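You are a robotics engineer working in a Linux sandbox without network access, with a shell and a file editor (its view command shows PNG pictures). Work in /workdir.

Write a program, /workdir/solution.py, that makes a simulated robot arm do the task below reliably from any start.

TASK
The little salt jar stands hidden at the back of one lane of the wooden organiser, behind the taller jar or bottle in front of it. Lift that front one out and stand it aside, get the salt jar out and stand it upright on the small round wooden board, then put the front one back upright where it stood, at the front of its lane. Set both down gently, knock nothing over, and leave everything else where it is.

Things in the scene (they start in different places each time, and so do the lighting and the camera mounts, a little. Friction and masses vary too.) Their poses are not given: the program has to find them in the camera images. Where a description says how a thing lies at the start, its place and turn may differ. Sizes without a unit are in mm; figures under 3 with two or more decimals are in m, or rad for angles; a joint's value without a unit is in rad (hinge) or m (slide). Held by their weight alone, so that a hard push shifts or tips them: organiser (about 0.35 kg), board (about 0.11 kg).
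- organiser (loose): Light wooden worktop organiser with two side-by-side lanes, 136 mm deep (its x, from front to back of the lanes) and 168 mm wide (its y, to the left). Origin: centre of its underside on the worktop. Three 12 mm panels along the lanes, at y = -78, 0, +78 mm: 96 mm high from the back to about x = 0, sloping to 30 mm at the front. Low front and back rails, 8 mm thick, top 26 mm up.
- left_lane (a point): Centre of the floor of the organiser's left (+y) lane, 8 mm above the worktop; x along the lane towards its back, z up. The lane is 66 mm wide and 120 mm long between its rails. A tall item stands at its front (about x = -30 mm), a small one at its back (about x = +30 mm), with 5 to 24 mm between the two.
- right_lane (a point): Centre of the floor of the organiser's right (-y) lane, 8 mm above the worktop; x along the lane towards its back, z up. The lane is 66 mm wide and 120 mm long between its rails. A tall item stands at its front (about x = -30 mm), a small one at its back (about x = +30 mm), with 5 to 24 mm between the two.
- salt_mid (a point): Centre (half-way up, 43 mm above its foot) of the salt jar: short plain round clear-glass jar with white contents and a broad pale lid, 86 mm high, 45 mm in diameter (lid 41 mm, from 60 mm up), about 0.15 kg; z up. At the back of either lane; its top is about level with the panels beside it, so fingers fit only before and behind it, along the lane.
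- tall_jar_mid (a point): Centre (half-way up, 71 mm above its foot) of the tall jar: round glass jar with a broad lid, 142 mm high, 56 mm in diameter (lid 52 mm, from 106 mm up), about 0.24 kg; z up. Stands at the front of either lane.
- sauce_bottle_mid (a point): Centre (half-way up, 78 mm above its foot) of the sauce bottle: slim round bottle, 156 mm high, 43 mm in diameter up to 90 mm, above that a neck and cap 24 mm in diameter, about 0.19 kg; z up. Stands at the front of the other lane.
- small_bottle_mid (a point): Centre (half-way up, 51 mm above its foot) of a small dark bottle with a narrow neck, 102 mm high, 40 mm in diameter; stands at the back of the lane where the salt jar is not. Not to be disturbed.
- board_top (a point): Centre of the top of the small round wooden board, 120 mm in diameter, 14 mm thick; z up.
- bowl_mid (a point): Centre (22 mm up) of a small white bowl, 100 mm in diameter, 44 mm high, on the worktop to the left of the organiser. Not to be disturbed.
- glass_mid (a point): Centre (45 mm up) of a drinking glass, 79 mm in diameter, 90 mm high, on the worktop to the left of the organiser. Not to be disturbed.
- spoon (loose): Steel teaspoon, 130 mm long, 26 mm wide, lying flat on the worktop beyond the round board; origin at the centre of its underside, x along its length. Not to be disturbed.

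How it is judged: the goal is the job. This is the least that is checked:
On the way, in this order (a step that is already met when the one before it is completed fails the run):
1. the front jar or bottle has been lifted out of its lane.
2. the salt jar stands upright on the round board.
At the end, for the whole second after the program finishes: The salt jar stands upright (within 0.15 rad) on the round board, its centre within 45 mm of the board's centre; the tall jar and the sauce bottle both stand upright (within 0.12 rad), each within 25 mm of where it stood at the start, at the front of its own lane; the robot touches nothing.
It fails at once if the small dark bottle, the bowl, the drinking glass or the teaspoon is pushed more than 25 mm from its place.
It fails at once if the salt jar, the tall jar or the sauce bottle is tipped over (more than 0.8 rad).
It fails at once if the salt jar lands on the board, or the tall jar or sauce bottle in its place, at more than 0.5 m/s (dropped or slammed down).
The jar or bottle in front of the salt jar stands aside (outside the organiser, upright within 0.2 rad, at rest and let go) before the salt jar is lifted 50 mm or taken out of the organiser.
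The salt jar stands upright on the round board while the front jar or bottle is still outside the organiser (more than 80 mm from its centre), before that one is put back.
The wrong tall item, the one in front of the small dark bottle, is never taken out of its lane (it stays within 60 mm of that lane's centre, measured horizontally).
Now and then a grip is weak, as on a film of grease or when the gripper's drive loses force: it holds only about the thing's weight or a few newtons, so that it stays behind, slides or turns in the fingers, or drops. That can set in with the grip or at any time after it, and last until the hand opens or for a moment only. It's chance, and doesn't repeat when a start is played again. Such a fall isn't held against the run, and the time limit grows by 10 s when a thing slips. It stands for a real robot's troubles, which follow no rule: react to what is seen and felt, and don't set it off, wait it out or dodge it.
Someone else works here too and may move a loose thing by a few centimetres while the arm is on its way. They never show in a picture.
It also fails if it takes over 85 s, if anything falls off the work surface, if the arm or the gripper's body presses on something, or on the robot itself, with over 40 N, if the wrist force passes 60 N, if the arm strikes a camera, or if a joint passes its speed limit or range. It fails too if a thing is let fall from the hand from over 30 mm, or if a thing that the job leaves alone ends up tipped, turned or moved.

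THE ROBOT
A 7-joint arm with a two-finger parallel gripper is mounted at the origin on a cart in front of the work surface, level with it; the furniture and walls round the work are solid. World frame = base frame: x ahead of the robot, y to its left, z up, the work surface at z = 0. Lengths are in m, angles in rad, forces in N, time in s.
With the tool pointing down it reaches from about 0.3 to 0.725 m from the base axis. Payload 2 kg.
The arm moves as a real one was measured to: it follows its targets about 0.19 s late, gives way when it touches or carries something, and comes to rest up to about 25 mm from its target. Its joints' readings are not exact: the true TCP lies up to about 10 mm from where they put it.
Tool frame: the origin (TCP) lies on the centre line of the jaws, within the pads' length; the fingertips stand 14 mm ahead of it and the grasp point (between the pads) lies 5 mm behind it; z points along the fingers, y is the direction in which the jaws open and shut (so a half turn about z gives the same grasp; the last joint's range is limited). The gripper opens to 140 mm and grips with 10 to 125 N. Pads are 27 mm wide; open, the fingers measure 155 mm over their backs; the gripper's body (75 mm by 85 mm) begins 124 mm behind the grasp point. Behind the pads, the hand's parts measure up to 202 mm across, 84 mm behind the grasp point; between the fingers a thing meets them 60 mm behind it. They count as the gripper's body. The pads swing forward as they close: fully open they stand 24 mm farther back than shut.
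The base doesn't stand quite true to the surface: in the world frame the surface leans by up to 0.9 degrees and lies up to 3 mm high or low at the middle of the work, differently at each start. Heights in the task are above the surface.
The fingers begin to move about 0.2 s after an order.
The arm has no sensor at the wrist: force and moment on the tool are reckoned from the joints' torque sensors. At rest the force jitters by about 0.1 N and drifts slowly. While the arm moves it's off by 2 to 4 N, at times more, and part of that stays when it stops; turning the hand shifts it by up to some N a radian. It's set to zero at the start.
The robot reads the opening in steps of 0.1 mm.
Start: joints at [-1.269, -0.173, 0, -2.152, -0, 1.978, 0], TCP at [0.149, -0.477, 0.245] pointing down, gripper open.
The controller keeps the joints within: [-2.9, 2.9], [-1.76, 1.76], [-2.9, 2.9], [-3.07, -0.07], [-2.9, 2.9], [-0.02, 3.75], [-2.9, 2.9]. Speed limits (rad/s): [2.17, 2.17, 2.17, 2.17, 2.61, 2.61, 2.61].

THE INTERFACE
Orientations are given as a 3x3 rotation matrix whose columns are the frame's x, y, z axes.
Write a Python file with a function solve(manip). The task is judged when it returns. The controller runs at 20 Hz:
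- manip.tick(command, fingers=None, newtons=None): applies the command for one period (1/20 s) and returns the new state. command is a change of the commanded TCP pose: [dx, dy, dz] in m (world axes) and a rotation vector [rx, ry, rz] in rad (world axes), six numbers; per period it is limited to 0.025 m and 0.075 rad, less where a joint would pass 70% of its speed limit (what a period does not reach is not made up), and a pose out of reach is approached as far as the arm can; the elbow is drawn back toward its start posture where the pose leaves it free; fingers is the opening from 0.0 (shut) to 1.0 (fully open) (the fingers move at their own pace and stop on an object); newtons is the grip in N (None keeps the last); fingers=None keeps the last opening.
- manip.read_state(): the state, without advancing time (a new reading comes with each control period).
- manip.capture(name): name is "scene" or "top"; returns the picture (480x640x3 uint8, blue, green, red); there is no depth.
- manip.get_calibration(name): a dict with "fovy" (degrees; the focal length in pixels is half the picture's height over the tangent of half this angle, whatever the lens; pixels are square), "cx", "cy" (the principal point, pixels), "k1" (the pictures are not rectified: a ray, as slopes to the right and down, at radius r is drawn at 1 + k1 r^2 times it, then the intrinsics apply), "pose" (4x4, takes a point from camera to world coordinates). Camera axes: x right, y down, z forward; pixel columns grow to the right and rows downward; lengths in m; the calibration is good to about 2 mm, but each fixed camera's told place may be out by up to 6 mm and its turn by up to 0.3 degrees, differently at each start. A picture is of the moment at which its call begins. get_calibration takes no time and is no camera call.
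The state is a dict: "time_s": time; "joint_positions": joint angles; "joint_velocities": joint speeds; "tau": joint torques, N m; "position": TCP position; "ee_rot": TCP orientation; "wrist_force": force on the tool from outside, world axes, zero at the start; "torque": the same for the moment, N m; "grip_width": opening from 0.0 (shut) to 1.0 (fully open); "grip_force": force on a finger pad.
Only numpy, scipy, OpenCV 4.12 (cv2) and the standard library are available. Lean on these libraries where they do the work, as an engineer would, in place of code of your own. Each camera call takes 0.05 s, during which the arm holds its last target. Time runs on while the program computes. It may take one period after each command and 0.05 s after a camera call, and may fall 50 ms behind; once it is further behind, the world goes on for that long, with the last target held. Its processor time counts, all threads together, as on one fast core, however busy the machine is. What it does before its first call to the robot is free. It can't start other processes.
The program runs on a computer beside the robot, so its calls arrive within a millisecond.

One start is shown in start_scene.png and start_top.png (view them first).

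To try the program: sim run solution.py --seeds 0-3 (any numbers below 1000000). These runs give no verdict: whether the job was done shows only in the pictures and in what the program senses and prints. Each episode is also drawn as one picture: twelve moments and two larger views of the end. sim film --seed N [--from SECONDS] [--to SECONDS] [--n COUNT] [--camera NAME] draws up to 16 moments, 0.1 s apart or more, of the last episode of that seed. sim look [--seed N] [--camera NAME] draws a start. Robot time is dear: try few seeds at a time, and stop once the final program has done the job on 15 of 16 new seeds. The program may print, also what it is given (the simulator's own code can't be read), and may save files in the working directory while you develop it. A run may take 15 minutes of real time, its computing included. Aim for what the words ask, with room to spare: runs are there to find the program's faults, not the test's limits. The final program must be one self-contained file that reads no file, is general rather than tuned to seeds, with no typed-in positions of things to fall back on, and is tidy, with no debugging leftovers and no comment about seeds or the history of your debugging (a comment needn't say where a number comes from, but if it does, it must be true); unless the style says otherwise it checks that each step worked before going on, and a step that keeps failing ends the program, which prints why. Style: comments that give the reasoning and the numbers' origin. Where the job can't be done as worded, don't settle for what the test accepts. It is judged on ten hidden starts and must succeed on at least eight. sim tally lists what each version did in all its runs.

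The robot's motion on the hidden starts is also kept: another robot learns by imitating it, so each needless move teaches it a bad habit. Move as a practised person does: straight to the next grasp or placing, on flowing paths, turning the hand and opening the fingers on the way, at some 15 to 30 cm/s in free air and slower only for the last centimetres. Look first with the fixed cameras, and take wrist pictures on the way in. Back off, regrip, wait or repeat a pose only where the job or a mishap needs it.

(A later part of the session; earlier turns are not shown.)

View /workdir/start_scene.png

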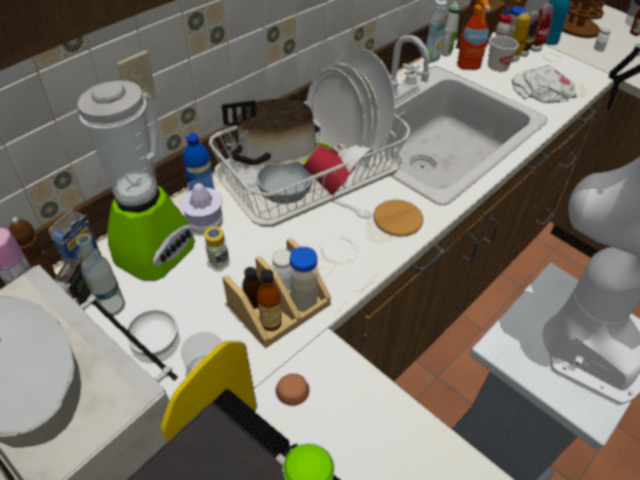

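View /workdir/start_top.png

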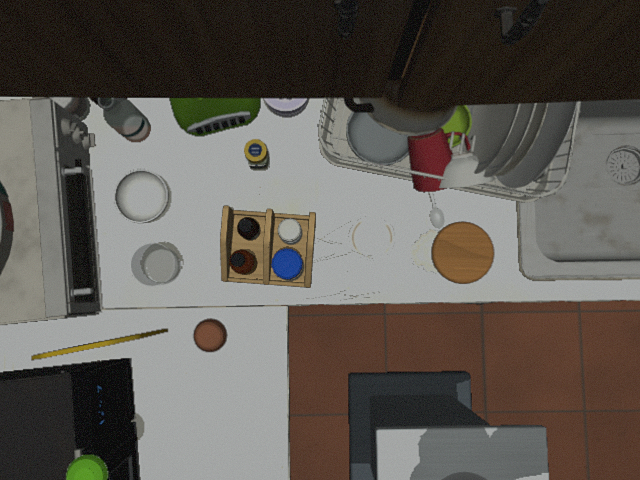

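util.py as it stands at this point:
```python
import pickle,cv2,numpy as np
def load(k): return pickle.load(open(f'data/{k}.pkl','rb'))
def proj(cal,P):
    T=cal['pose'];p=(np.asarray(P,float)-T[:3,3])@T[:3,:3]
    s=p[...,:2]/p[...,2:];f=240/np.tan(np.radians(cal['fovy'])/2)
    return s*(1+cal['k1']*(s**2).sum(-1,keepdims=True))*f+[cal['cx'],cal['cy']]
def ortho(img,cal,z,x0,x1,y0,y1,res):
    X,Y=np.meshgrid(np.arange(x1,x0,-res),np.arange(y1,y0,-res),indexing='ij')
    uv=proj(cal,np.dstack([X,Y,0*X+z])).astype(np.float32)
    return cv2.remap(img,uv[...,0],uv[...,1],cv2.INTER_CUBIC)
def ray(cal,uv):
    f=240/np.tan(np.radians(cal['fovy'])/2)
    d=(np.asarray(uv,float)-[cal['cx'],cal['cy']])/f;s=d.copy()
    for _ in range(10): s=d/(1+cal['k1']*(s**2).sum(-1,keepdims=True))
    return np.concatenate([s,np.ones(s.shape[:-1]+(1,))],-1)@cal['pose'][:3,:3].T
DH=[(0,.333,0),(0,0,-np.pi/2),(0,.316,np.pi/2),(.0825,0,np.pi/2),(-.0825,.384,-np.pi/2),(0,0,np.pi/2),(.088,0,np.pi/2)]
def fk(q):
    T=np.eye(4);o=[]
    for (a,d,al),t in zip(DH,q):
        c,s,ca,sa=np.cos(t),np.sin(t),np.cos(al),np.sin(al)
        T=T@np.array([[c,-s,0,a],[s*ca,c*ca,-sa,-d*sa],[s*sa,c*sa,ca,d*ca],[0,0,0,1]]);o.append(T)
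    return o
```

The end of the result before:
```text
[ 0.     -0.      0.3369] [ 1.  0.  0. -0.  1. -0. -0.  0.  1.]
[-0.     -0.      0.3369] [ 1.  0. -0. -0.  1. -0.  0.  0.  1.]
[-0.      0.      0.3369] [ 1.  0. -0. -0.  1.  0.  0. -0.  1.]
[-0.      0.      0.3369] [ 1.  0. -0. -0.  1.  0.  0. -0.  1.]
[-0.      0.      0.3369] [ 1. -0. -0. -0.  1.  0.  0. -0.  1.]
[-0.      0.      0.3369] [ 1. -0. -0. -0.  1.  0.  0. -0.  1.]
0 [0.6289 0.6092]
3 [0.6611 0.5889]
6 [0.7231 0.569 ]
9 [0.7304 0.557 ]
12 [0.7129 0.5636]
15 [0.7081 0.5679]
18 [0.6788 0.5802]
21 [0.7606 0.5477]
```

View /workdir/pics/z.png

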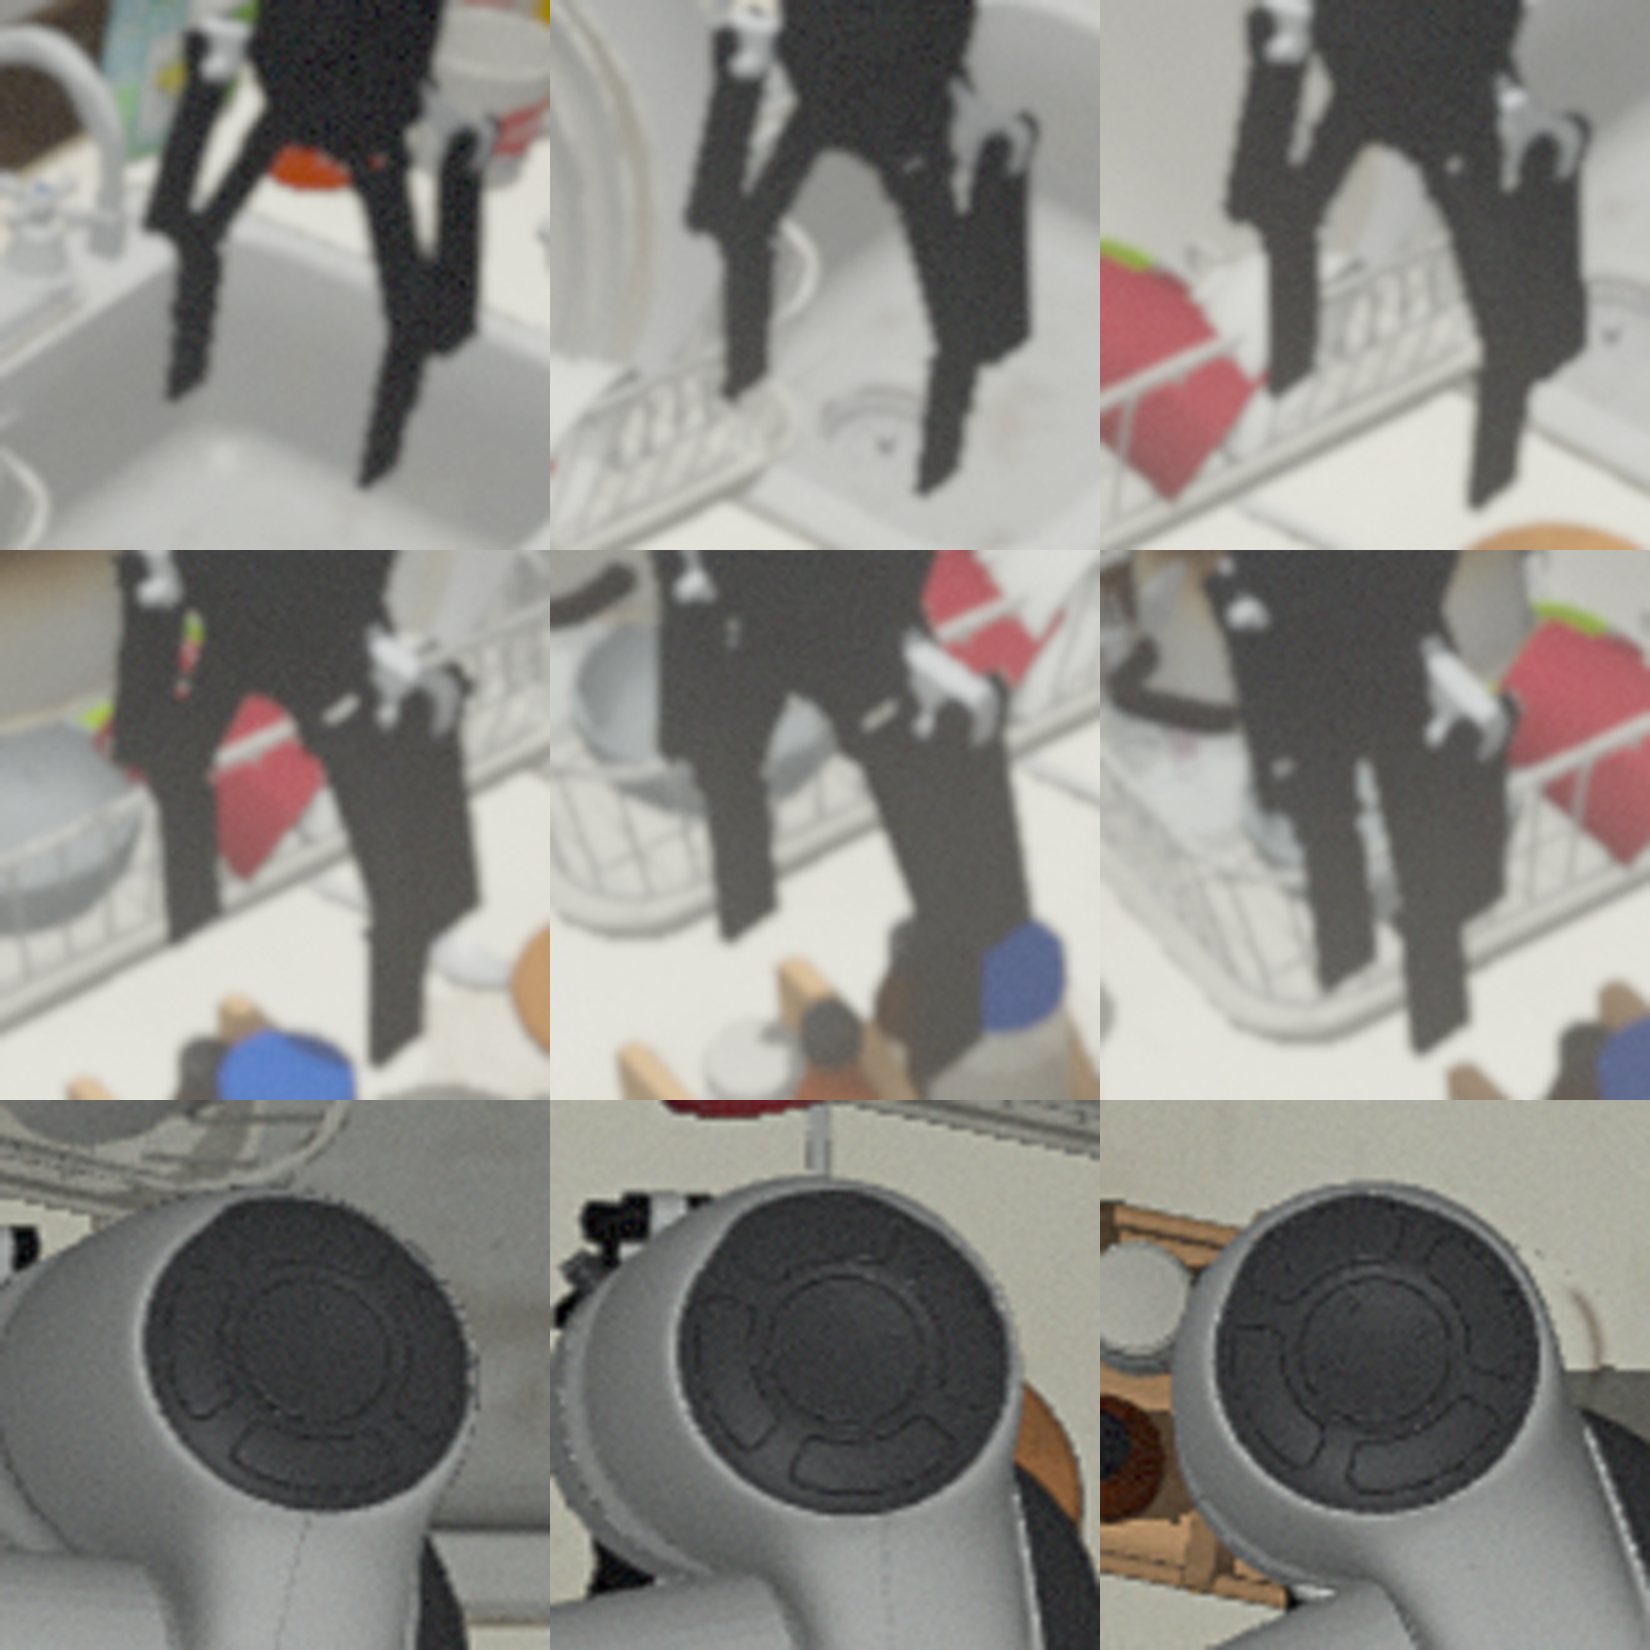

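```bash
cd /workdir; python3 - <<'E'
from util import *
np.set_printoptions(precision=3,suppress=True,linewidth=200)
for k in range(0,24,3):
    d=load(k);N=[];D=[]
    for c,us,vmax in (('top',range(100,360,4),130),('scene',range(15,100,3),90)):
        g=cv2.GaussianBlur(d[c].astype(float).mean(2),(0,0),1)
        pts=np.array([(u,np.argmax(g[:vmax,u]>(75 if c=='top' else 70))) for u in us])
        r=ray(d[c+'_cal'],pts)
        sl=np.median(r[:,0]/r[:,2]);o=d[c+'_cal']['pose'][:3,3];N.append([1,-sl]);D.append(o[0]-sl*o[2])
    print(k,np.linalg.solve(N,D))
rows=[]
for k in (0,6,13,17,20,23):
    d=load(k);row=[]
    for c in ('top','scene'):
        u=proj(d[c+'_cal'],[0.49,0.22,0.06]).astype(int)
        im=cv2.GaussianBlur(d[c][u[1]-70:u[1]+70,u[0]-110:u[0]+150].astype(np.float32),(0,0),.7)
        g=im.reshape(-1,3);w=np.median(g[g.min(1)>np.percentile(g.min(1),65)],0);print(k,c,w)
        L=np.log(im/w+.03)
        a=L[...,2]-L[...,1];b=L[...,1]-L[...,0]
        row+= [cv2.applyColorMap(np.clip(x,0,255).astype(np.uint8),cv2.COLORMAP_TURBO) for x in (a*255+50,b*255+50,im[...,1]/w[1]*200)]
    rows.append(np.hstack(row))
bar=cv2.applyColorMap(np.tile(np.linspace(0,255,1560).astype(np.uint8),(30,1)),cv2.COLORMAP_TURBO)
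for v in np.arange(-.1,.8,.1): cv2.putText(bar,'%.1f'%v,(int((v*255+50)/255*1560),20),0,.6,(0,0,0),2)
cv2.imwrite('pics/z.png',cv2.resize(np.vstack(rows+[bar]),None,fx=1.25,fy=1.25))
E
```

View /workdir/pics/z.png

```text
0 [0.625 0.61 ]
3 [0.608 0.611]
6 [0.612 0.624]
9 [0.634 0.599]
12 [0.612 0.608]
15 [0.619 0.604]
18 [0.612 0.61 ]
21 [0.631 0.61 ]
0 top [161.186 174.577 174.925]
0 scene [198.455 210.129 211.626]
6 top [152.563 151.991 151.57 ]
6 scene [213.569 214.163 217.164]
13 top [161.45  173.8   172.227]
13 scene [197.886 208.62  209.86 ]
17 top [137.003 155.044 153.161]
17 scene [194.727 212.871 222.101]
20 top [160.401 174.028 174.729]
20 scene [201.883 214.604 216.32 ]
23 top [138.447 154.309 158.444]
23 scene [186.839 203.694 209.294]
```

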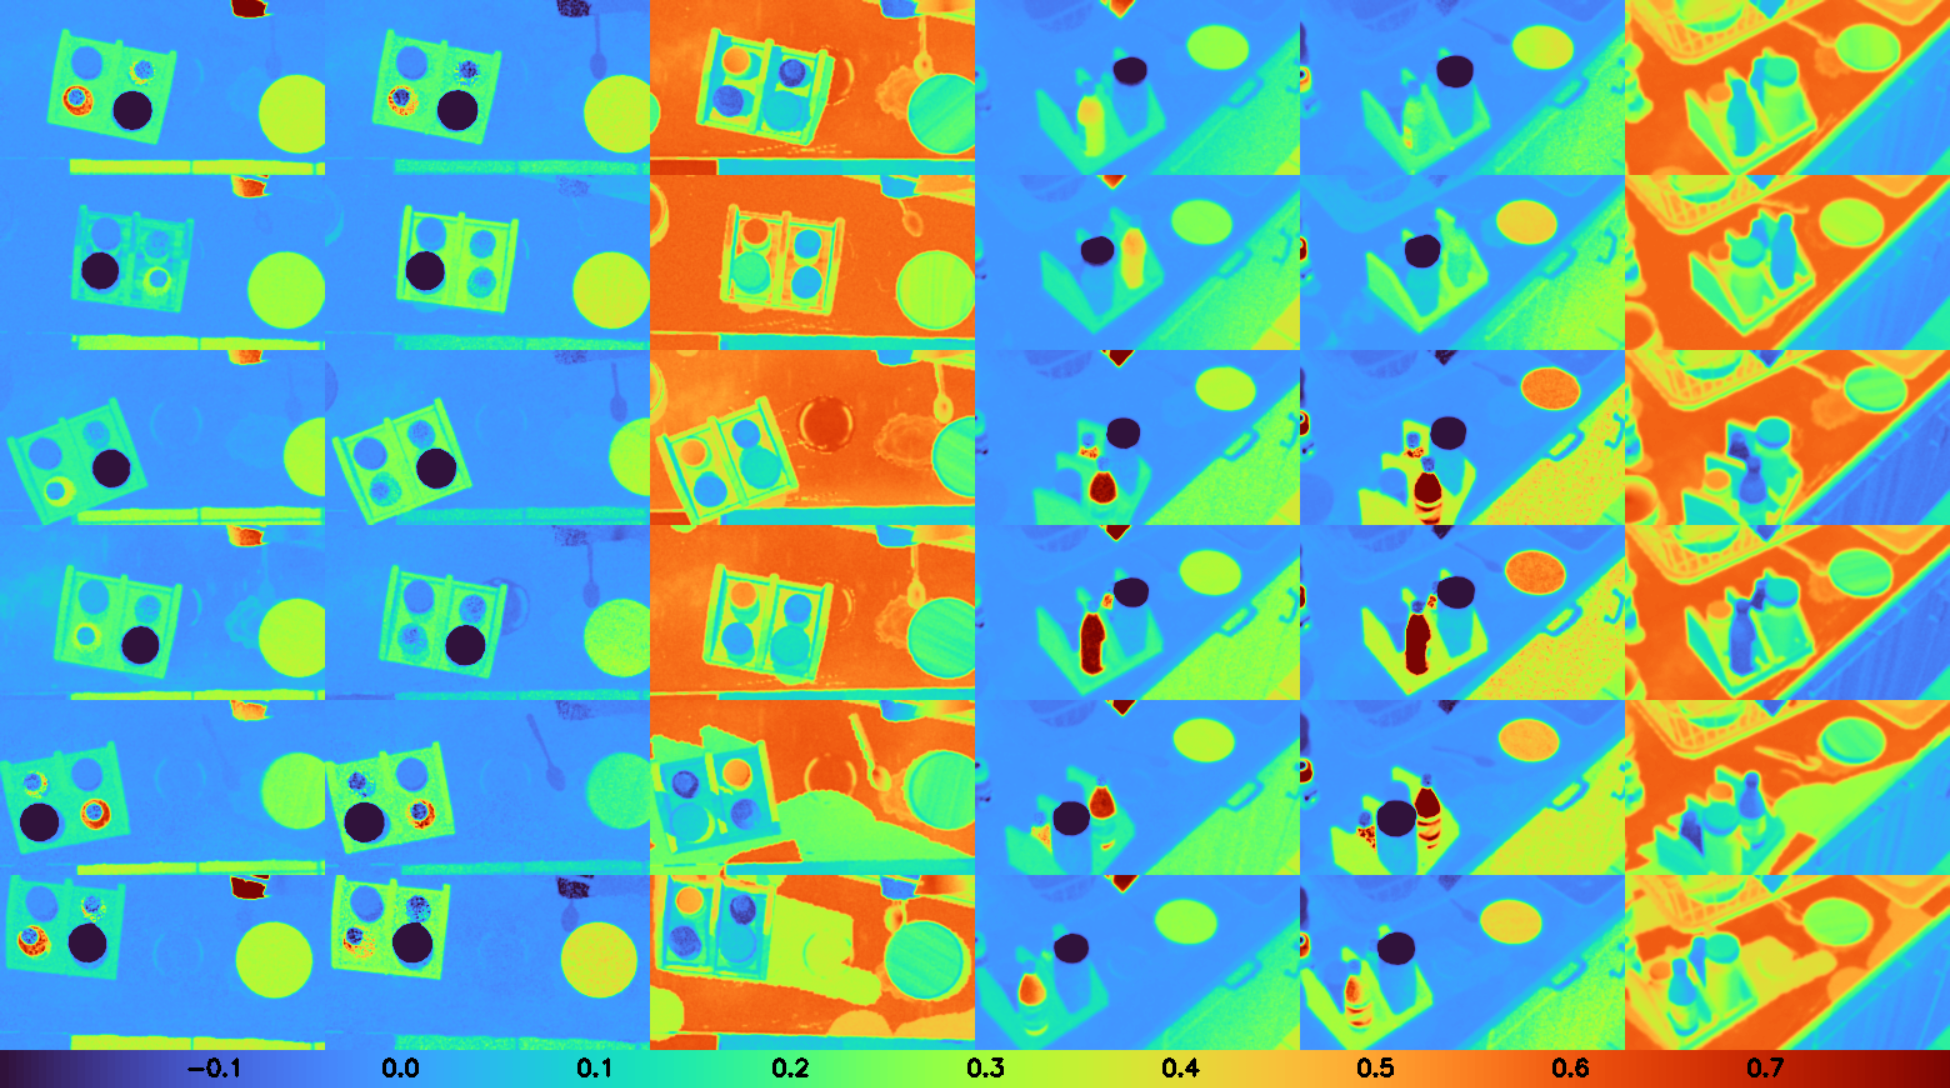

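```bash
cd /workdir; cat > part1.py <<'E'
import cv2
import numpy as np
from scipy.spatial.transform import Rotation

cv2.setNumThreads(1)

# ---------------------------------------------------------------- the arm
# Modified Denavit-Hartenberg rows (a, d, alpha) of a Panda; with TCP_LENGTH
# they reproduce the TCP that the robot reports for its joint readings.
DH = [(0, .333, 0), (0, 0, -np.pi / 2), (0, .316, np.pi / 2), (.0825, 0, np.pi / 2),
      (-.0825, .384, -np.pi / 2), (0, 0, np.pi / 2), (.088, 0, np.pi / 2)]
TCP_LENGTH = 0.3369
STROKE = 0.140
UP = np.array([0., 0., 1.])


def link_frames(joints):
    """Frames of the seven links, then of the TCP."""
    frame, frames = np.eye(4), []
    for (a, d, alpha), q in zip(DH, joints):
        c, s, ca, sa = np.cos(q), np.sin(q), np.cos(alpha), np.sin(alpha)
        frame = frame @ np.array([[c, -s, 0, a], [s * ca, c * ca, -sa, -d * sa],
                                  [s * sa, c * sa, ca, d * ca], [0, 0, 0, 1]])
        frames.append(frame)
    tcp = frame.copy()
    tcp[:3, 3] += TCP_LENGTH * frame[:3, 2]
    return frames + [tcp]


# ---------------------------------------------------------------- shapes
# A shape is a list of convex parts, each given by its corner points.
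def lathe(*profile):
    """Convex solid of revolution from (height, radius) pairs in mm."""
    turn = np.linspace(0, 2 * np.pi, 28, endpoint=False)
    return np.vstack([np.c_[r * np.cos(turn), r * np.sin(turn), np.full(turn.size, z)]
                      for z, r in profile]) / 1000


def block(xs, ys, zs):
    """Box from its extents in mm."""
    return np.array([(x, y, z) for x in xs for y in ys for z in zs]) / 1000


def placed(parts, frame):
    return [part @ frame[:3, :3].T + frame[:3, 3] for part in parts]


def upright(position, yaw=0.0):
    frame = np.eye(4)
    frame[:2, :2] = [[np.cos(yaw), -np.sin(yaw)], [np.sin(yaw), np.cos(yaw)]]
    frame[:3, 3] = position
    return frame


PANELS = [np.array([(x, y + side, z) for side in (-6, 6)
                    for x, z in ((-68, 0), (-68, 30), (0, 96), (68, 96), (68, 0))]) / 1000
          for y in (-78, 0, 78)]
FRONT_RAIL = block((-68, -60), (-78, 78), (0, 26))
ORGANISER = PANELS + [FRONT_RAIL, block((60, 68), (-78, 78), (0, 26)),
                      block((-68, 68), (-78, 78), (0, 8))]
LANE_Y, LANE_FLOOR, ITEM_X = 0.039, 0.008, 0.030
BOARD_TOP = 0.014

JAR_LID = lathe((124, 26), (142, 26))
SAUCE_BODY = lathe((0, 21.5), (95, 21.5), (125, 12))
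SAUCE_CAP = lathe((135, 12), (156, 12))
SALT_BODY = lathe((0, 22.5), (65, 22.5))
SALT_LID = lathe((74, 20.5), (86, 20.5))
SHAPES = {
    "organiser": ORGANISER,
    "board": [lathe((0, 60), (14, 60))],
    "jar": [lathe((0, 28), (110, 28), (124, 24)), JAR_LID],
    "sauce": [SAUCE_BODY, lathe((120, 11), (140, 11)), SAUCE_CAP],
    "salt": [SALT_BODY, lathe((60, 20), (76, 20)), SALT_LID],
    "small": [lathe((0, 20), (65, 20), (80, 11)), lathe((80, 11), (102, 11))],
}

# Colour mixes (weights of blue, green, red in a picture in which the worktop is white).
WARM, COOL, RED = (-1, 0, 1), (1, 0, -1), (0, -1, 1)
DARK, PALE = (0, -.6, 0), (.6, 0, 0)
LOOKS = {
    "organiser": [(ORGANISER, WARM)],
    "board": [(SHAPES["board"], WARM)],
    "jar": [([JAR_LID], COOL)],
    "sauce": [(SHAPES["sauce"], DARK), ([SAUCE_CAP], COOL)],
    "salt": [(SHAPES["salt"], COOL), ([lathe((86, 20.5))], PALE)],
    "small": [(SHAPES["small"], DARK)],
}


# ---------------------------------------------------------------- pictures
class Camera:
    """Lens model; `error` is a live view of the estimated error of its told pose."""

    def __init__(self, calibration, error):
        self.pose, self.k1 = np.array(calibration["pose"]), calibration["k1"]
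        self.focal = 240 / np.tan(np.radians(calibration["fovy"]) / 2)
        self.centre = np.array([calibration["cx"], calibration["cy"]])
        self.error = error
        self.white = None

    @property
    def position(self):
        return self.pose[:3, 3] + self.error[:3]

    def project(self, points):
        axes = cv2.Rodrigues(self.error[3:])[0] @ self.pose[:3, :3]
        local = (points - self.position) @ axes
        slope = local[..., :2] / local[..., 2:]
        # The lens formula folds back far outside the picture, hence the cap.
        r2 = np.minimum((slope ** 2).sum(-1, keepdims=True), 1.0)
        return slope * (1 + self.k1 * r2) * self.focal + self.centre

    def jacobian(self, point):
        """Pixels per metre that `point` moves in the picture."""
        return (self.project(point + 1e-4 * np.eye(3)) - self.project(point)).T / 1e-4

    def balance(self, picture):
        """Take the worktop, the brightest large area in both views, as white."""
        pixels = picture[::6, ::6].reshape(-1, 3)
        level = pixels.min(1)
        self.white = np.median(pixels[level >= np.percentile(level, 80)], 0)

    def silhouette(self, parts, corner, size):
        """Share of each pixel of a window that the parts cover."""
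        fine = np.zeros((3 * size[1], 3 * size[0]), np.uint8)
        for part in parts:
            outline = ((self.project(part) - corner) * 3 + 1) * 16
            cv2.fillConvexPoly(fine, cv2.convexHull(outline.round().astype(np.int32)), 255, shift=4)
        return cv2.resize(fine, tuple(size), interpolation=cv2.INTER_AREA).astype(np.float32) / 255

    def match(self, picture, looks, hiding, reach):
        """Slide predicted outlines over the picture's edges, up to `reach` pixels.

        `looks` pairs shapes with the colour in which they stand out; outline
        behind the parts in `hiding` does not count. Returns the shift in pixels,
        the agreement there (about 0.9 at best) and the share of outline in view.
        """
        pixels = self.project(np.vstack([part for parts, _ in looks for part in parts]))
        corner = np.floor(pixels.min(0)).astype(int) - 4
        size = np.ceil(pixels.max(0)).astype(int) + 5 - corner
        clear = 1 - cv2.dilate(self.silhouette(hiding, corner, size), np.ones((5, 5)))
        columns, rows = (corner[i] + np.arange(size[i]) for i in (0, 1))
        clear *= np.outer((rows > 1) & (rows < 478), (columns > 1) & (columns < 638))
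        window = cv2.getRectSubPix(picture, (size + 2 * reach).tolist(),
                                   (corner + (size - 1) / 2).tolist(), patchType=cv2.CV_32F)
        score, seen, whole = 0, 1e-6, 0
        for parts, colour in looks:
            model = gradient(self.silhouette(parts, corner, size))
            edges = gradient(cv2.transform(window, np.array([colour / self.white])))
            # Strong edges are capped, so that a lit side does not outvote a shaded one.
            edges /= np.sqrt(edges[..., :1] ** 2 + edges[..., 1:] ** 2 + 0.03 ** 2)
            score = score + cv2.matchTemplate(edges, model * clear[..., None], cv2.TM_CCORR)
            strength = np.hypot(model[..., 0], model[..., 1])
            seen, whole = seen + (strength * clear).sum(), whole + strength.sum()
        row, column = np.unravel_index(score.argmax(), score.shape)
        shift = np.array([summit(score[row], column), summit(score[:, column], row)]) - reach
        at_limit = np.abs(shift).max() >= reach
        return shift, 0.0 if at_limit else score[row, column] / seen, seen / whole


def gradient(image):
    image = cv2.GaussianBlur(image, (5, 5), 0.7)
    return np.dstack([cv2.Sobel(image, cv2.CV_32F, 1, 0, scale=1 / 8),
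                      cv2.Sobel(image, cv2.CV_32F, 0, 1, scale=1 / 8)])


def summit(values, index):
    """Place of a maximum between samples, from the parabola through its neighbours."""
    if index in (0, len(values) - 1):
        return float(index)
    before, at, after = values[index - 1:index + 2]
    return index + 0.5 * (after - before) / max(2 * at - before - after, 1e-9)
E
cat > t1.py <<'E'
from part1 import *
from util import load,ray
import time,pickle
np.set_printoptions(precision=2,suppress=True,linewidth=220)
res={};tiles=[]
for k in range(24):
    d=load(k);C={c:Camera(d[c+'_cal'],np.zeros(6)) for c in ('top','scene')}
    for c in C: C[c].balance(d[c])
    t0=time.process_time()
    def loc(c,n,p,yaw,hid,reach):
        p=np.array(p,float)
        for r in (reach,4):
            F=upright(p,yaw);sh,q,v=C[c].match(d[c],[(placed(a,F),b) for a,b in LOOKS[n]],hid,r)
            p[:2]+=np.linalg.solve(C[c].jacobian(p+UP*H[n])[:,:2],sh)
        return p,q,v
    H=dict(organiser=.04,board=.014,jar=.135,sauce=.13,salt=.08,small=.06)
    jar,qj,_=loc('top','jar',[.5,.2,.008],0,[],130)
    board,qb,_=loc('top','board',[.5,0,0],0,[],100)
    best=max((loc('top','organiser',[jar[0]+.03,jar[1],0],y,[],30)+(y,) for y in np.radians(np.arange(-40,41,8))),key=lambda r:r[1])
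    org,yaw=best[0],best[3]
    for st in (4,1.5):
        ys=yaw+np.radians([-st,0,st]);r=[loc('top','organiser',org,y,[],5) for y in ys];s=[x[1] for x in r];i=int(np.argmax(s));yaw+=np.radians(st)*(summit(s,i)-1);org=r[i][0]
    F=upright(org,yaw);side=np.sign((jar-org)@F[:3,1])
    at=lambda x,s:F[:3,:3]@[x,s*LANE_Y,.008]+org
    sauce,qs,_=loc('top','sauce',at(-.03,-side),0,[],9)
    ss=[loc('top','salt',at(.03,s),0,[],9) for s in (1,-1)];i=int(ss[1][1]>ss[0][1]);salt=ss[i][0]
    small,qm,_=loc('top','small',at(.03,2*i-1),0,[],9)
    t1=time.process_time()
    P=dict(organiser=org,board=board,jar=jar,sauce=sauce,salt=salt,small=small)
    res[k]=(P,yaw)
    l=lambda p:((p-org)@F[:3,:3])[:2]*1e3
    print(k,'%.2fs'%(t1-t0),org[:2]*1e3,'%.1f'%np.degrees(yaw),board[:2]*1e3,l(jar),l(sauce),l(salt),np.array([best[1],qb,qj,qs,ss[i][1],ss[1-i][1],qm]))
    out=[]
    for n in P:
        hid=[p for m in P if m not in (n,'organiser','board') for p in placed(SHAPES[m],upright(P[m]))]
        if n not in('organiser',):
            hid+=placed([FRONT_RAIL]+[p for p in PANELS if p[0,1]>l(P[n])[1]/1e3],F)
        p,q,v=loc('scene',n,P[n],yaw,hid,20);out.append(f'{n} {(p-P[n])[:2]*1e3} {q:.2f} {v:.2f}')
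        if n=='organiser':dd=p-P[n]
    print('     ',' | '.join(out))
    if k<8:
      row=[]
      for c in C:
        u=C[c].project(org+UP*.06).astype(int)-60;im=cv2.resize(d[c][u[1]:u[1]+120,u[0]:u[0]+120],None,fx=4,fy=4,interpolation=cv2.INTER_CUBIC)
        for n in P:
            for p in placed(SHAPES[n][:3],upright(P[n]+(dd if c=='scene' else 0),yaw)):
                cv2.polylines(im,[cv2.convexHull((((C[c].project(p)-u)*4+1.5)*16).astype(np.int32))],True,(0,255,0),1,cv2.LINE_AA,4)
        row.append(im)
      tiles.append(np.hstack(row))
cv2.imwrite('pics/z.png',np.vstack([np.hstack(tiles[i:i+2]) for i in range(0,8,2)]))
pickle.dump(res,open('data/t1.pkl','wb'))
E
python3 t1.py
```

View /workdir/pics/z.png

```text
0 0.93s [490.99 261.56] -11.3 [455.77 -19.16] [-30.48 -36.6 ] [-28.83  40.77] [28.36 40.94] [0.6  0.76 0.97 0.76 0.83 0.15 0.69]
      organiser [-8.31 -2.93] 0.64 0.73 | board [-10.01  -0.22] 0.65 1.00 | jar [-7.04 -1.35] 0.89 0.74 | sauce [-10.33  -0.77] 0.62 0.32 | salt [-17.58  -2.48] 0.18 0.28 | small [-12.03  -0.23] 0.92 0.19
1 0.91s [480.51 353.21] 11.3 [453.1  -23.06] [-29.05 -42.55] [-29.53  38.62] [ 31.27 -41.36] [0.58 0.72 0.96 0.75 0.76 0.18 0.67]
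      organiser [ 5.36 -3.63] 0.72 0.77 | board [ 5.65 -2.03] 0.69 1.00 | jar [ 6.01 -1.4 ] 0.89 0.89 | sauce [-11.43  12.53] 0.00 0.16 | salt [ 2.6  -3.18] 0.49 0.53 | small [ 3.88 -0.97] 0.73 0.58
2 0.88s [549.87 301.22] 0.8 [469.64 -50.7 ] [-31.38  38.74] [-33.12 -38.66] [ 29.28 -41.04] [0.75 0.72 0.94 0.73 0.78 0.07 0.62]
      organiser [-9.61  7.21] 0.72 0.70 | board [-10.76  12.19] 0.67 1.00 | jar [-11.27   4.36] 0.89 0.34 | sauce [-13.97  11.67] 0.54 0.60 | salt [-14.28   8.82] 0.66 0.30 | small [-14.16   7.49] 0.90 0.18
3 0.85s [481.78 302.61] 6.9 [460.02 -64.22] [-32.81  39.06] [-29.96 -39.53] [ 27.96 -38.9 ] [0.73 0.71 0.95 0.85 0.78 0.12 0.77]
      organiser [2.33 6.32] 0.68 0.79 | board [2.12 7.08] 0.70 1.00 | jar [0.18 4.56] 0.90 0.21 | sauce [-4.09 11.94] 0.54 0.64 | salt [-22.05  37.6 ] 0.00 0.00 | small [-1.02 10.37] 0.77 0.38
4 0.79s [493.13 298.94] -3.8 [450.65 -33.73] [-27.86 -37.27] [-28.04  40.76] [ 28.24 -35.15] [0.61 0.81 0.97 0.82 0.7  0.16 0.83]
      organiser [ 6.22 -3.31] 0.71 0.77 | board [ 9.25 -8.07] 0.76 1.00 | jar [ 8.26 -2.49] 0.89 0.74 | sauce [ 3.6  -0.78] 0.59 0.33 | salt [-12.76 -40.89] 0.70 0.05 | small [5.39 1.71] 0.72 0.38
5 0.97s [491.93 258.68] 8.6 [453.58 -18.96] [-28.59 -43.35] [-29.51  38.32] [29.65 42.65] [0.78 0.78 0.94 0.82 0.77 0.   0.68]
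      organiser [ 5.73 -0.24] 0.64 0.75 | board [5.93 0.24] 0.68 1.00 | jar [6.33 1.25] 0.87 1.00 | sauce [-10.41  19.67] 0.00 0.10 | salt [ 2.1  -2.51] 0.41 0.54 | small [1.34 0.88] 0.71 0.35
6 0.82s [495.99 230.74] -5.5 [458.58  -7.6 ] [-27.15  40.02] [-29.17 -40.73] [34.02 41.11] [0.75 0.84 0.94 0.79 0.72 0.16 0.78]
      organiser [6.5  1.21] 0.72 0.76 | board [6.81 0.92] 0.75 1.00 | jar [ 4.48 -1.47] 0.92 0.19 | sauce [7.12 1.05] 0.57 0.69 | salt [-12.29 -34.93] 0.63 0.18 | small [-28.41 -29.  ] 0.00 0.19
7 0.73s [494.79 272.55] -5.5 [456.9  -22.34] [-30.29 -40.27] [-31.5  40.2] [29.52 39.63] [0.65 0.73 0.97 0.83 0.81 0.11 0.77]
      organiser [-7.3   2.55] 0.63 0.69 | board [-10.89   6.67] 0.61 1.00 | jar [-5.81  4.25] 0.85 0.83 | sauce [-10.94   5.74] 0.45 0.23 | salt [-15.39  -1.69] 0.29 0.36 | small [-9.99  4.27] 0.89 0.18
8 0.94s [499.63 291.85] -1.7 [453.12 -60.35] [-30.52  39.98] [-27.51 -40.5 ] [31.72 38.41] [0.79 0.83 0.94 0.87 0.75 0.22 0.82]
      organiser [ 8.65 -0.54] 0.70 0.76 | board [ 9.81 -4.47] 0.77 1.00 | jar [ 4.83 -2.12] 0.91 0.17 | sauce [6.86 0.09] 0.55 0.70 | salt [-13.72 -33.04] 0.60 0.09 | small [6.74 3.46] 0.71 0.39
9 0.71s [507.53 324.48] 2.5 [461.17 -44.26] [-27.79  40.9 ] [-28.11 -39.37] [ 29.3  -36.83] [0.68 0.81 0.94 0.83 0.8  0.08 0.75]
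      organiser [-11.37   2.4 ] 0.67 0.74 | board [-9.49  1.3 ] 0.71 1.00 | jar [-9.63 -2.37] 0.95 0.17 | sauce [-11.     1.82] 0.59 0.74 | salt [-17.11  45.47] 0.00 0.00 | small [-12.59   5.72] 0.92 0.17
10 0.75s [484.82 215.4 ] -1.1 [451.34  -7.73] [-30.46 -41.2 ] [-29.26  39.51] [ 31.56 -39.3 ] [0.78 0.76 0.95 0.77 0.8  0.15 0.73]
      organiser [ 1.39 -1.16] 0.73 0.72 | board [ 0.74 -1.11] 0.71 1.00 | jar [ 1.4  -0.76] 0.88 0.87 | sauce [-6.62  7.09] 0.66 0.16 | salt [-16.58 -56.43] 0.00 0.02 | small [-0.52 -0.43] 0.75 0.43
11 0.83s [461.51 279.29] -10.5 [447.6  -26.76] [-31.76  41.82] [-28.75 -37.84] [29.45 36.26] [0.64 0.74 0.94 0.79 0.81 0.15 0.74]
      organiser [1.45 2.5 ] 0.77 0.77 | board [3.3  0.63] 0.74 1.00 | jar [4.15 8.92] 0.90 0.16 | sauce [-0.13  6.19] 0.57 0.62 | salt [-15.95 -21.16] 0.00 0.02 | small [-1.22  5.41] 0.93 0.31
12 0.92s [476.29 258.75] 12.0 [485.67 -14.53] [-31.5   40.06] [-30.33 -36.02] [32.1  39.02] [0.53 0.78 0.97 0.84 0.76 0.1  0.79]
      organiser [ 2.14 -7.52] 0.61 0.79 | board [  3.52 -10.99] 0.70 1.00 | jar [ 4.43 -4.83] 0.92 0.03 | sauce [-2.44 -4.77] 0.40 0.68 | salt [ -4.44 -10.03] 0.47 0.41 | small [  6.   -13.69] 0.54 0.49
13 0.84s [456.84 307.72] 19.7 [460.2 -56.5] [-28.05 -42.08] [-29.35  38.97] [29.48 41.1 ] [0.52 0.74 0.96 0.78 0.81 0.11 0.76]
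      organiser [-5.84 -3.46] 0.75 0.75 | board [-5.67 -4.44] 0.73 1.00 | jar [-4.67 -2.96] 0.91 1.00 | sauce [-22.14  13.85] 0.00 0.14 | salt [-8.11 -6.15] 0.63 0.36 | small [-6.02 -2.72] 0.75 0.35
14 0.71s [530.21 295.57] 8.5 [489.95   1.17] [-30.32  40.33] [-30.34 -38.01] [ 30.78 -34.84] [0.75 0.74 0.95 0.79 0.77 0.   0.64]
      organiser [ 2.74 -0.4 ] 0.64 0.75 | board [2.56 0.48] 0.66 1.00 | jar [ 1.01 -2.14] 0.95 0.13 | sauce [-1.53  2.1 ] 0.51 0.69 | salt [ 1.2  -1.34] 0.55 0.46 | small [-7.04 -2.63] 0.69 0.33
15 0.78s [495.59 270.02] -1.8 [455.12 -41.17] [-30.74 -37.68] [-27.69  36.99] [30.08 39.27] [0.72 0.76 0.94 0.77 0.77 0.07 0.63]
      organiser [-3.95 -2.11] 0.56 0.71 | board [-9.45  5.2 ] 0.62 1.00 | jar [-5.83  1.72] 0.87 0.83 | sauce [-10.1    0.88] 0.60 0.21 | salt [-14.64  -6.29] 0.28 0.38 | small [-9.87  1.69] 0.90 0.15
16 0.83s [540.39 261.92] -6.8 [479.19 -46.84] [-28.76  40.8 ] [-28.94 -39.35] [ 31.35 -40.51] [0.8  0.86 0.95 0.83 0.81 0.09 0.7 ]
      organiser [ 2.69 10.  ] 0.65 0.71 | board [ 3.31 11.97] 0.72 1.00 | jar [ 2.45 11.8 ] 0.86 0.24 | sauce [-0.08 17.28] 0.64 0.45 | salt [ 0.8  11.08] 0.61 0.42 | small [-0.4  14.59] 0.88 0.21
17 0.72s [478.06 251.67] -10.5 [453.7  -16.93] [-30.98 -37.23] [-30.28  37.25] [31.12 38.7 ] [0.56 0.67 0.95 0.73 0.76 0.1  0.71]
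      organiser [10.68  0.07] 0.71 0.72 | board [9.98 1.4 ] 0.69 1.00 | jar [12.29  2.82] 0.93 0.60 | sauce [9.1  4.67] 0.59 0.41 | salt [ 8.82 -0.36] 0.35 0.57 | small [9.23 2.46] 0.83 0.26
18 0.69s [467.43 299.38] -10.5 [454.86 -46.54] [-32.14  35.78] [-29.83 -40.25] [ 32.19 -39.  ] [0.59 0.69 0.94 0.79 0.8  0.09 0.74]
      organiser [-1.61 -5.31] 0.63 0.79 | board [-4.23 -5.69] 0.72 1.00 | jar [-4.51 -6.4 ] 0.90 0.24 | sauce [-6.88  0.16] 0.49 0.68 | salt [-22.35  50.44] 0.00 0.00 | small [-7.42 -2.89] 0.90 0.28
19 0.69s [482.67 320.59] -9.8 [464.47 -12.28] [-31.14  39.33] [-30.26 -36.32] [ 29.73 -37.22] [0.65 0.73 0.93 0.77 0.76 0.15 0.69]
      organiser [-6.62 -4.31] 0.69 0.79 | board [-8.   -3.91] 0.72 1.00 | jar [-7.24 -3.22] 0.91 0.28 | sauce [-11.4   -0.46] 0.51 0.66 | salt [-0.19 57.68] 0.00 0.00 | small [-10.41  -3.26] 0.93 0.23
20 0.75s [478.83 326.24] 9.7 [486.86 -27.96] [-31.7  40.2] [-32.09 -36.92] [ 28.54 -36.01] [0.69 0.74 0.95 0.68 0.82 0.17 0.68]
      organiser [1.7  0.36] 0.74 0.78 | board [ 3.23 -2.89] 0.76 1.00 | jar [0.48 0.95] 0.98 0.10 | sauce [ 0.9  -0.31] 0.42 0.69 | salt [-1.86 -0.76] 0.57 0.47 | small [-1.03  3.12] 0.79 0.32
21 0.71s [497.65 294.99] -9.1 [494.28 -12.53] [-28.28  42.59] [-27.8  -37.72] [ 29.42 -35.97] [0.76 0.82 0.93 0.71 0.8  0.12 0.64]
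      organiser [ 0.46 -8.72] 0.69 0.80 | board [  1.74 -10.22] 0.75 1.00 | jar [ 0.45 -8.56] 0.91 0.22 | sauce [-1.3  -5.24] 0.53 0.67 | salt [-12.5   48.49] 0.00 0.00 | small [-1.86 -6.84] 0.93 0.25
22 0.67s [476.55 254.23] 5.5 [452.41 -56.23] [-29.61  41.92] [-31.59 -38.71] [ 28.62 -40.1 ] [0.68 0.86 0.97 0.84 0.82 0.16 0.78]
      organiser [-9.58  6.87] 0.57 0.74 | board [-8.31  6.11] 0.70 1.00 | jar [-7.09  4.46] 0.88 0.28 | sauce [-10.98   9.71] 0.53 0.66 | salt [-28.15  39.56] 0.00 0.00 | small [-11.09   8.35] 0.77 0.22
23 0.88s [543.42 329.91] -4.6 [505.46   8.62] [-30.09 -37.81] [-29.87  40.6 ] [29.93 38.04] [0.57 0.81 0.95 0.64 0.79 0.13 0.69]
      organiser [-4.17  2.82] 0.77 0.70 | board [-1.27  0.53] 0.77 1.00 | jar [-2.96  3.98] 0.92 0.69 | sauce [ 32.53 -45.64] 0.18 0.43 | salt [-6.68  3.16] 0.46 0.36 | small [-7.78  5.22] 0.90 0.19
```

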